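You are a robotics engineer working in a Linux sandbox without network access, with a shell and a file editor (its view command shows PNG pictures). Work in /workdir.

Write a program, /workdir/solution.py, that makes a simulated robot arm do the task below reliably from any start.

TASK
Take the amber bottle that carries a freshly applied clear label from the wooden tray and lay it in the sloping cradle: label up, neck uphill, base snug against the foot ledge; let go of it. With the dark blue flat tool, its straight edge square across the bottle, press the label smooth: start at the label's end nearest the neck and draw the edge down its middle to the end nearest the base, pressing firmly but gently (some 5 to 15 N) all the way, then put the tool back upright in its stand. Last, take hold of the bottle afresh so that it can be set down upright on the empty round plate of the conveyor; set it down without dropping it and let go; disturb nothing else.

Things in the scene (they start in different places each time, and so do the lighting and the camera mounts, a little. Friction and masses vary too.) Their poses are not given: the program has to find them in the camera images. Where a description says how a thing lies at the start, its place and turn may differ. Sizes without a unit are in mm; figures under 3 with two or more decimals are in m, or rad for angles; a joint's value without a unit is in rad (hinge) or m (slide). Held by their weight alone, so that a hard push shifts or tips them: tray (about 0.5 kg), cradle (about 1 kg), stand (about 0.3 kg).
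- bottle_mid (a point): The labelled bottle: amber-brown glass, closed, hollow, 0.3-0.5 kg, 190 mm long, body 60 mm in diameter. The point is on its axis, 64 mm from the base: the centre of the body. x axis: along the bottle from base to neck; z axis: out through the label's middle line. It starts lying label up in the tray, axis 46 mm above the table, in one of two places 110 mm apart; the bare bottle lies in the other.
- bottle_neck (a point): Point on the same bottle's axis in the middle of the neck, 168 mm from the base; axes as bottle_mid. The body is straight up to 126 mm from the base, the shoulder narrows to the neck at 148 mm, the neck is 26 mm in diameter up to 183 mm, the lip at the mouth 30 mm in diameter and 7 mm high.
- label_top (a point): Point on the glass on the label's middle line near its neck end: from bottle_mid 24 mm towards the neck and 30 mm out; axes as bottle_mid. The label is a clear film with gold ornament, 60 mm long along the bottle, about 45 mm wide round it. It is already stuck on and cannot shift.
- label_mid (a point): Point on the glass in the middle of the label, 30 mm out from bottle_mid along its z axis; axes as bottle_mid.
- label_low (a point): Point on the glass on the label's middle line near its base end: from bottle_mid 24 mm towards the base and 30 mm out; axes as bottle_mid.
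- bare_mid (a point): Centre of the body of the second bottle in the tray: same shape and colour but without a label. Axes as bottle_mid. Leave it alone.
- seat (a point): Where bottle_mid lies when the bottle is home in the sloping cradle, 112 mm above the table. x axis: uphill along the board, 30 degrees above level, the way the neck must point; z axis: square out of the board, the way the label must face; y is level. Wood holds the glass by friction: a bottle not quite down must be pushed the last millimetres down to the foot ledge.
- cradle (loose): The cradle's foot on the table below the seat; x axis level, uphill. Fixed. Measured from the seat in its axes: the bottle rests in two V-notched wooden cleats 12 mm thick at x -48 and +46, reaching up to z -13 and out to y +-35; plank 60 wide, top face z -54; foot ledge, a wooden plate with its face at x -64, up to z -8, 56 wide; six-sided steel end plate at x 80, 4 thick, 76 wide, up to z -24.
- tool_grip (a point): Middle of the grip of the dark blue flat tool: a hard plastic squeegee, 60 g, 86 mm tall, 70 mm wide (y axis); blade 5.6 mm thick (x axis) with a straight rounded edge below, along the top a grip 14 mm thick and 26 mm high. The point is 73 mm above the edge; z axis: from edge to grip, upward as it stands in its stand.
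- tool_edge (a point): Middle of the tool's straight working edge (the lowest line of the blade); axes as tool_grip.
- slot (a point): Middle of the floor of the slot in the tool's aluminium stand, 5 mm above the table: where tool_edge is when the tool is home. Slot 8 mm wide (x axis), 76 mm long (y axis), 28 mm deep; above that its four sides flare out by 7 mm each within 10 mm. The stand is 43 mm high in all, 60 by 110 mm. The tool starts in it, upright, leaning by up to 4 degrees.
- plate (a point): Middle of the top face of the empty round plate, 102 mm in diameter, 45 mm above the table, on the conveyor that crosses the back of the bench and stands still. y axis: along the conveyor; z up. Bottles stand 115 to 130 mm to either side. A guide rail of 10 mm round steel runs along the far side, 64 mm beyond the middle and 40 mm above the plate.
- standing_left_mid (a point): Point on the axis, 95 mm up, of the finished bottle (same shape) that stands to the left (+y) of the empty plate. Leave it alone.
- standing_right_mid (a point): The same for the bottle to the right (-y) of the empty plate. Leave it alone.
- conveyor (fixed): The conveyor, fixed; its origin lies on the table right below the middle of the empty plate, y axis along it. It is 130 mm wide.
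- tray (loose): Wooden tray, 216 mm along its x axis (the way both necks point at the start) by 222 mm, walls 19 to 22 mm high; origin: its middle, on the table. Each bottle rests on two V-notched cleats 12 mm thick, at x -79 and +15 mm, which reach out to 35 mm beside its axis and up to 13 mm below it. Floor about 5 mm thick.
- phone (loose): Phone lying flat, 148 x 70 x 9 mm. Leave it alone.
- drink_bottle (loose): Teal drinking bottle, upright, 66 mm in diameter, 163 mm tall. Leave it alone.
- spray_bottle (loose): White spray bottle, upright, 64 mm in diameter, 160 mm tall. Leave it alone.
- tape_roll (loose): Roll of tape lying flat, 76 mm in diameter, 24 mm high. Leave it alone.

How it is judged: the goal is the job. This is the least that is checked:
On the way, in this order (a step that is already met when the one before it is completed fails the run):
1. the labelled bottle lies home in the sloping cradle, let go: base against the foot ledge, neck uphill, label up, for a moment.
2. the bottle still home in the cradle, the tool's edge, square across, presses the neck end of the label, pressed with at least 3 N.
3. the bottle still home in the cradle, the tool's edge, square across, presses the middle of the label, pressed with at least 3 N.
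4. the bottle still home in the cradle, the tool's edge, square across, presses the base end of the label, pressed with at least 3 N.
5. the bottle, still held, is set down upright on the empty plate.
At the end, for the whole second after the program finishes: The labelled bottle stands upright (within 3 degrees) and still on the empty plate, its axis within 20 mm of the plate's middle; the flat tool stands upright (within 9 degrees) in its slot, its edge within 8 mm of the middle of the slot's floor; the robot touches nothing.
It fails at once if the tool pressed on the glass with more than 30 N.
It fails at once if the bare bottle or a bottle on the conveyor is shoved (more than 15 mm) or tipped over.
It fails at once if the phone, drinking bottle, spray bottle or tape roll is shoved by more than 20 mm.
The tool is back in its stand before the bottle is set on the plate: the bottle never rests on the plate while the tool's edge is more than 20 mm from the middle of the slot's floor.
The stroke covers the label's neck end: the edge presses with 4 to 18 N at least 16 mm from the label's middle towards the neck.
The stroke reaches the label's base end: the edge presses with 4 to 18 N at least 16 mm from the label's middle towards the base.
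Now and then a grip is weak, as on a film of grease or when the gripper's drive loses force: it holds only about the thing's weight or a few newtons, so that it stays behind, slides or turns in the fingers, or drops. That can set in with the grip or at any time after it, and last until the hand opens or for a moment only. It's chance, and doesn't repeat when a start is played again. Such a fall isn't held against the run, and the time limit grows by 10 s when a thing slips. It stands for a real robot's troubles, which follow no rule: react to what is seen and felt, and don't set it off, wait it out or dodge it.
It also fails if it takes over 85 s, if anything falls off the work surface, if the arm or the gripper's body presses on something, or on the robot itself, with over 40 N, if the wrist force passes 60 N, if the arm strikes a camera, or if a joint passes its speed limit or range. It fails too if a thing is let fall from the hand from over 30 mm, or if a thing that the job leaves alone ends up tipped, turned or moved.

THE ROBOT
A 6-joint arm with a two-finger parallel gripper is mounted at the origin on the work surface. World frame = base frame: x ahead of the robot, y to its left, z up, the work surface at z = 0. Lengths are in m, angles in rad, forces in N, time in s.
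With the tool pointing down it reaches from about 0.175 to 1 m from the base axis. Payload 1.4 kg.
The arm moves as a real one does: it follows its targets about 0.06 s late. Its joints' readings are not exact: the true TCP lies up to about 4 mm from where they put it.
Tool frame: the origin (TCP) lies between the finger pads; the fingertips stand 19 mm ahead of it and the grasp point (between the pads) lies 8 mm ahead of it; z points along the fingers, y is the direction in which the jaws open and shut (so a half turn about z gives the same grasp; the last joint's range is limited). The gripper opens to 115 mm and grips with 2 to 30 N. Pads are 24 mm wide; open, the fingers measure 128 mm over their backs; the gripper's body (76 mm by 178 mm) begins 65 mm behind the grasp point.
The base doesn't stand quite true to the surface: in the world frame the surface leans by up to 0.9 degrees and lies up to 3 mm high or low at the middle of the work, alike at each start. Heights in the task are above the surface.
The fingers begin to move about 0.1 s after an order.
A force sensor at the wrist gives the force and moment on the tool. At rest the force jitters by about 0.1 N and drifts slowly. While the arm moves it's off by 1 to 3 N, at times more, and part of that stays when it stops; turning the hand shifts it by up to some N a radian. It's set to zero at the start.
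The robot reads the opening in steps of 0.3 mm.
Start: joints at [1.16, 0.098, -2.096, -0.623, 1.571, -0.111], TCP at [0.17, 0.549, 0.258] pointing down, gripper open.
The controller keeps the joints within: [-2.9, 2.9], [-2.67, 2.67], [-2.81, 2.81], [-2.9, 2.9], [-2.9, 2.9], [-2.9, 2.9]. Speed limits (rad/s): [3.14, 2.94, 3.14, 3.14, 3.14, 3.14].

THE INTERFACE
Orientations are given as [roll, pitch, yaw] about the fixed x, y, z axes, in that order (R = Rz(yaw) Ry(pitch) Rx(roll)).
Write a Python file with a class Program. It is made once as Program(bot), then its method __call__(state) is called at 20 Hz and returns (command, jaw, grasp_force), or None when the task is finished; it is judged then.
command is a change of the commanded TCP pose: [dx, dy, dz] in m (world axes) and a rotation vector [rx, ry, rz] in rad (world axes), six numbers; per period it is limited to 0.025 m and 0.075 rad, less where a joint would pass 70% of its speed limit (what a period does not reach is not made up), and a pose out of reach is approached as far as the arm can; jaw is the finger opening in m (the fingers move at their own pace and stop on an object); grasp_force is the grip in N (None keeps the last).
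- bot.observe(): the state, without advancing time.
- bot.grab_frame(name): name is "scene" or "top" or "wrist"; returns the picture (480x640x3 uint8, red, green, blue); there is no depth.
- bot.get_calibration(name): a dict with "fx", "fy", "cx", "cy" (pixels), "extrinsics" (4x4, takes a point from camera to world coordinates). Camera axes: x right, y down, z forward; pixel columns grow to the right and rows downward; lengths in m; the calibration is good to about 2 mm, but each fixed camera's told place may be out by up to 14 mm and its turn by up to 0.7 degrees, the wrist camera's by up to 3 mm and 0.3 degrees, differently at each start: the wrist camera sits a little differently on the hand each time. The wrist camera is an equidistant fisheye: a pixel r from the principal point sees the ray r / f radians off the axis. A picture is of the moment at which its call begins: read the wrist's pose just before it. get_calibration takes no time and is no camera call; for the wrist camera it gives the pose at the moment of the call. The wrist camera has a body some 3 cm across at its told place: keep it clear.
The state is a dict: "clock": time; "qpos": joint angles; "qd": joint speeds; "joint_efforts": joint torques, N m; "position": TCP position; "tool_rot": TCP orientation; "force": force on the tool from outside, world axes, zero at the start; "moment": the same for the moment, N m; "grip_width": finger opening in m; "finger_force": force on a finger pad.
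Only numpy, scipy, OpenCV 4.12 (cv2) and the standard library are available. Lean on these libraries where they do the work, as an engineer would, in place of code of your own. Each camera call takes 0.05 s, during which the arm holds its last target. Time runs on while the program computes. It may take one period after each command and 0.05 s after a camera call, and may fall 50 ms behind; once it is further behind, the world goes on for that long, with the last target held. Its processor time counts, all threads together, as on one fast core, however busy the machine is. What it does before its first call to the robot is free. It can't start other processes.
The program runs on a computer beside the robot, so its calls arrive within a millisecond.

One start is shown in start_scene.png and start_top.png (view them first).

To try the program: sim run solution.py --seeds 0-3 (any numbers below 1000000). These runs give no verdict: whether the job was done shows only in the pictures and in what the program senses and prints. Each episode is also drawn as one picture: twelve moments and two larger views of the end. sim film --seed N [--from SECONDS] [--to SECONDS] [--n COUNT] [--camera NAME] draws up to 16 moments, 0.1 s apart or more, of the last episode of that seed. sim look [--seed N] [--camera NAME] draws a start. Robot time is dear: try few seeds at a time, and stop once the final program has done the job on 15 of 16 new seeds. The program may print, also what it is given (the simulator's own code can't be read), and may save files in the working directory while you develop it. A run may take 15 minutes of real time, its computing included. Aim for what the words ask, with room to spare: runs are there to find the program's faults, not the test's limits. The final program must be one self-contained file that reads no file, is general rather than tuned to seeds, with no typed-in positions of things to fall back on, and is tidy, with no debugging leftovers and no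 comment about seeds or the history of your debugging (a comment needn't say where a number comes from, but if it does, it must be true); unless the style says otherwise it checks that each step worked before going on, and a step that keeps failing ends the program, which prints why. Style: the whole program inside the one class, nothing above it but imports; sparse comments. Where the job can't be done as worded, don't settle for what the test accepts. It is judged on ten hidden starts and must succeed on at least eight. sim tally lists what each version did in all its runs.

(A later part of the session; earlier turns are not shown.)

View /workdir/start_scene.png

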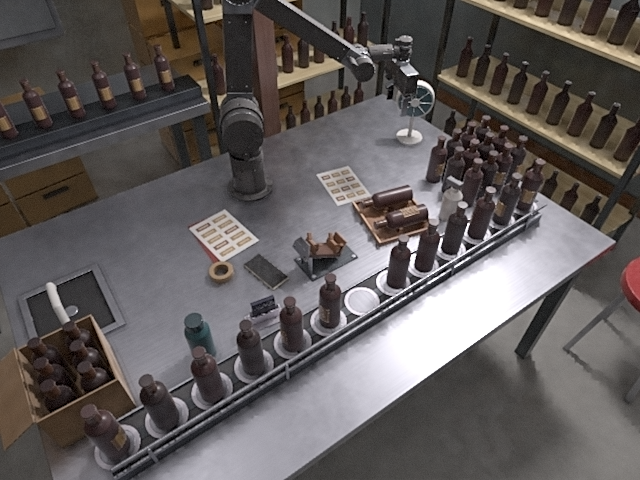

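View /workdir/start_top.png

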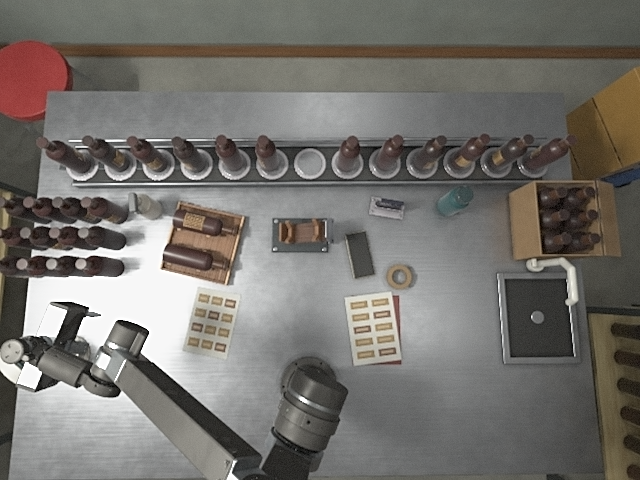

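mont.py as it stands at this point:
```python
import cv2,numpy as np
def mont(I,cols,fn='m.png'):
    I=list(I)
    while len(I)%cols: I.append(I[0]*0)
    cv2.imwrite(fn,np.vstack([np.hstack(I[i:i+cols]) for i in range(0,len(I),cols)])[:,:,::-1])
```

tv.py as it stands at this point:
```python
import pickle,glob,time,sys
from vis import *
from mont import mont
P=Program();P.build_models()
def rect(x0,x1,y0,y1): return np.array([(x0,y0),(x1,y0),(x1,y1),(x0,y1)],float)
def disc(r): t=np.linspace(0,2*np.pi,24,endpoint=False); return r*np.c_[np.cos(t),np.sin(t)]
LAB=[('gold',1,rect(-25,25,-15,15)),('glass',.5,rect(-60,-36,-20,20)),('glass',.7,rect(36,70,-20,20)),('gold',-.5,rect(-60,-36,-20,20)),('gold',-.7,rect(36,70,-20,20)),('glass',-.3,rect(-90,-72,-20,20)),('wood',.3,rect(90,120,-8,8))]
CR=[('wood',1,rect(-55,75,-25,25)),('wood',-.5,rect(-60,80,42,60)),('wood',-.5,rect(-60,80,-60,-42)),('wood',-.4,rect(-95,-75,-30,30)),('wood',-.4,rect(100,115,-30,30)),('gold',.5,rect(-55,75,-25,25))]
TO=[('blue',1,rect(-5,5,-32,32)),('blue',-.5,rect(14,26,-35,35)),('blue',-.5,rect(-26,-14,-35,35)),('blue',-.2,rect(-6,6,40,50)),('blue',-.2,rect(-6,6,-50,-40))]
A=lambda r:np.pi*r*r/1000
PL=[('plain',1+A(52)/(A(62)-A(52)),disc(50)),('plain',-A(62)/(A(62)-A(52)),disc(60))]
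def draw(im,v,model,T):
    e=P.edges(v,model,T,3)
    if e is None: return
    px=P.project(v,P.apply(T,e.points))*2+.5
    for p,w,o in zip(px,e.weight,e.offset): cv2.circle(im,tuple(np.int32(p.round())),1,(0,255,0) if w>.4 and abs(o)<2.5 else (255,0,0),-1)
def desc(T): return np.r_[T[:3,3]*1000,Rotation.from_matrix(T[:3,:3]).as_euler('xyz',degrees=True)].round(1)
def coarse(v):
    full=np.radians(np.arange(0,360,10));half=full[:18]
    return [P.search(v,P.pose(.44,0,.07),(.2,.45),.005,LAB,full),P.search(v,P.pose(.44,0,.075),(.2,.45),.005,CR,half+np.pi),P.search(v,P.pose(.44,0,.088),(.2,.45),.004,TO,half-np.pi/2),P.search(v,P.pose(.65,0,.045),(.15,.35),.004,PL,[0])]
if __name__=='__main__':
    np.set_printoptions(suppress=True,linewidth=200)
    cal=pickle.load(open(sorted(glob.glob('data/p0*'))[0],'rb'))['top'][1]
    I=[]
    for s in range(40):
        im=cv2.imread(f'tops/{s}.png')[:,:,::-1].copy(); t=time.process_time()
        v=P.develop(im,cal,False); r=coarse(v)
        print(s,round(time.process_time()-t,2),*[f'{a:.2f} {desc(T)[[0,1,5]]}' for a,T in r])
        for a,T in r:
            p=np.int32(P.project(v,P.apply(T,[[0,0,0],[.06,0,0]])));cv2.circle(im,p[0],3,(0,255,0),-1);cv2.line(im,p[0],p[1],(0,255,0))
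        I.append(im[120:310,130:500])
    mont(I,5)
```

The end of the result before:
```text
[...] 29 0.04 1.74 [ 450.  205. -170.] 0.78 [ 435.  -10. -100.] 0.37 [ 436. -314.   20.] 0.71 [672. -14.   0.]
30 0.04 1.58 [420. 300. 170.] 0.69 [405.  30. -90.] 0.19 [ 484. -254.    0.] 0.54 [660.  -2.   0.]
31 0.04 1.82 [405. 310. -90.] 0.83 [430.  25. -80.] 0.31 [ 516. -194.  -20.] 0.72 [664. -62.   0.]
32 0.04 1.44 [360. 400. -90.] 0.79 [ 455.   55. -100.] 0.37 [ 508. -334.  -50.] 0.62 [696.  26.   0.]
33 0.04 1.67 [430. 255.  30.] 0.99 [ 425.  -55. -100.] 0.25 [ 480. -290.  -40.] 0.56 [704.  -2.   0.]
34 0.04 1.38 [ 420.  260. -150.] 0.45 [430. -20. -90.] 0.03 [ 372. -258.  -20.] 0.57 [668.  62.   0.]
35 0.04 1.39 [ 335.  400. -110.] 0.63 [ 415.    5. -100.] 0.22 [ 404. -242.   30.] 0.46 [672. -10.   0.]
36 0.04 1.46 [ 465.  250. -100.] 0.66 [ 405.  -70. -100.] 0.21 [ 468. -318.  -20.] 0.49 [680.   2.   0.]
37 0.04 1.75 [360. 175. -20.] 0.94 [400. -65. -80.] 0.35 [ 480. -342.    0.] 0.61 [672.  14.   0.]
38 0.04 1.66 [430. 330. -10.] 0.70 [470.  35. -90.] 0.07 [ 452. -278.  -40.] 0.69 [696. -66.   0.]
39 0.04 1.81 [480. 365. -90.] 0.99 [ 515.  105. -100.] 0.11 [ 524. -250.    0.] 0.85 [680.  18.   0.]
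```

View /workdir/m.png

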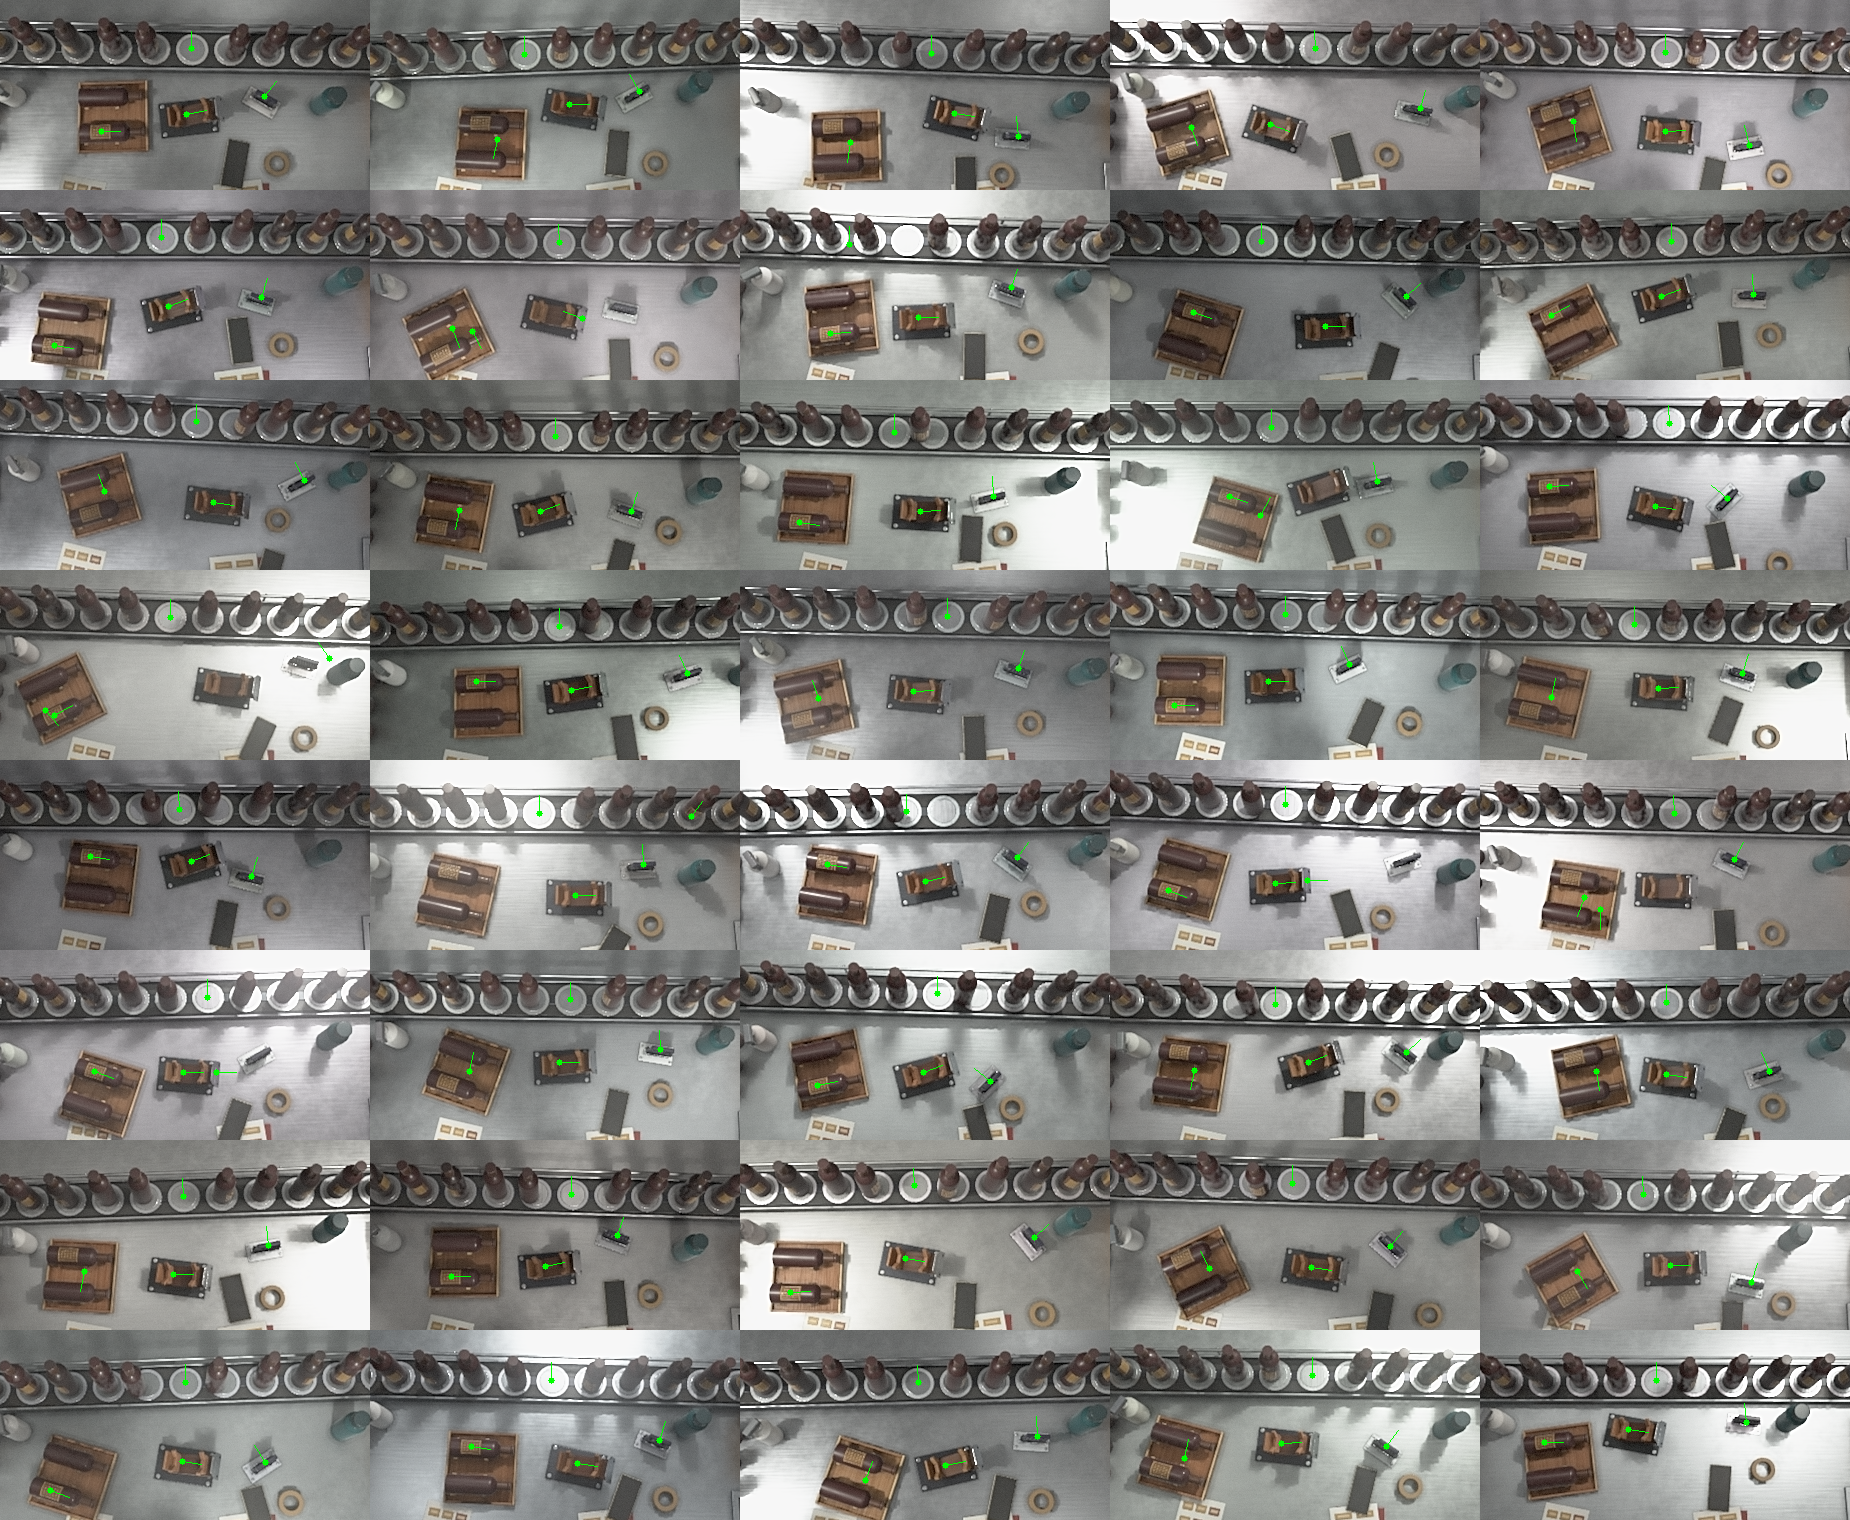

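```bash
cd /workdir; mkdir -p sc; for s in 6 13 15 21 25 34; do f=$(sim look --seed $s --camera scene | awk '{print $2}'); mv $f sc/$s.png; done; python3 -c "
from mont import *
def feats(im):
    f=cv2.GaussianBlur(im.astype(np.float32),(0,0),0.8)
    L=np.log(f+1);a=L[...,0]-L[...,1];b=L[...,1]-L[...,2];m=(abs(a)<.12)&(abs(b)<.12)
    f[...,0]*=np.exp(-np.median(a[m]));f[...,2]*=np.exp(np.median(b[m]))
    n=0.5*f[...,1]+30
    a=(f[...,0]-f[...,1])/n; b=(f[...,1]-f[...,2])/n
    g=lambda x:np.repeat(np.clip(128+x*400,0,255).astype(np.uint8)[...,None],3,2)
    return [im,g(a),g(b)]
I=[]
for s in (6,13,15,21,25,34):
    im=cv2.imread(f'tops/{s}.png')[:,:,::-1]
    I+=[cv2.resize(x[130:310,150:470],(512,288),interpolation=cv2.INTER_CUBIC) for x in feats(im)]
    im=cv2.imread(f'sc/{s}.png')[:,:,::-1]
    I+=[cv2.resize(im[170:350,180:500],(512,288),interpolation=cv2.INTER_CUBIC)]
mont(I,4)
"
```

View /workdir/m.png

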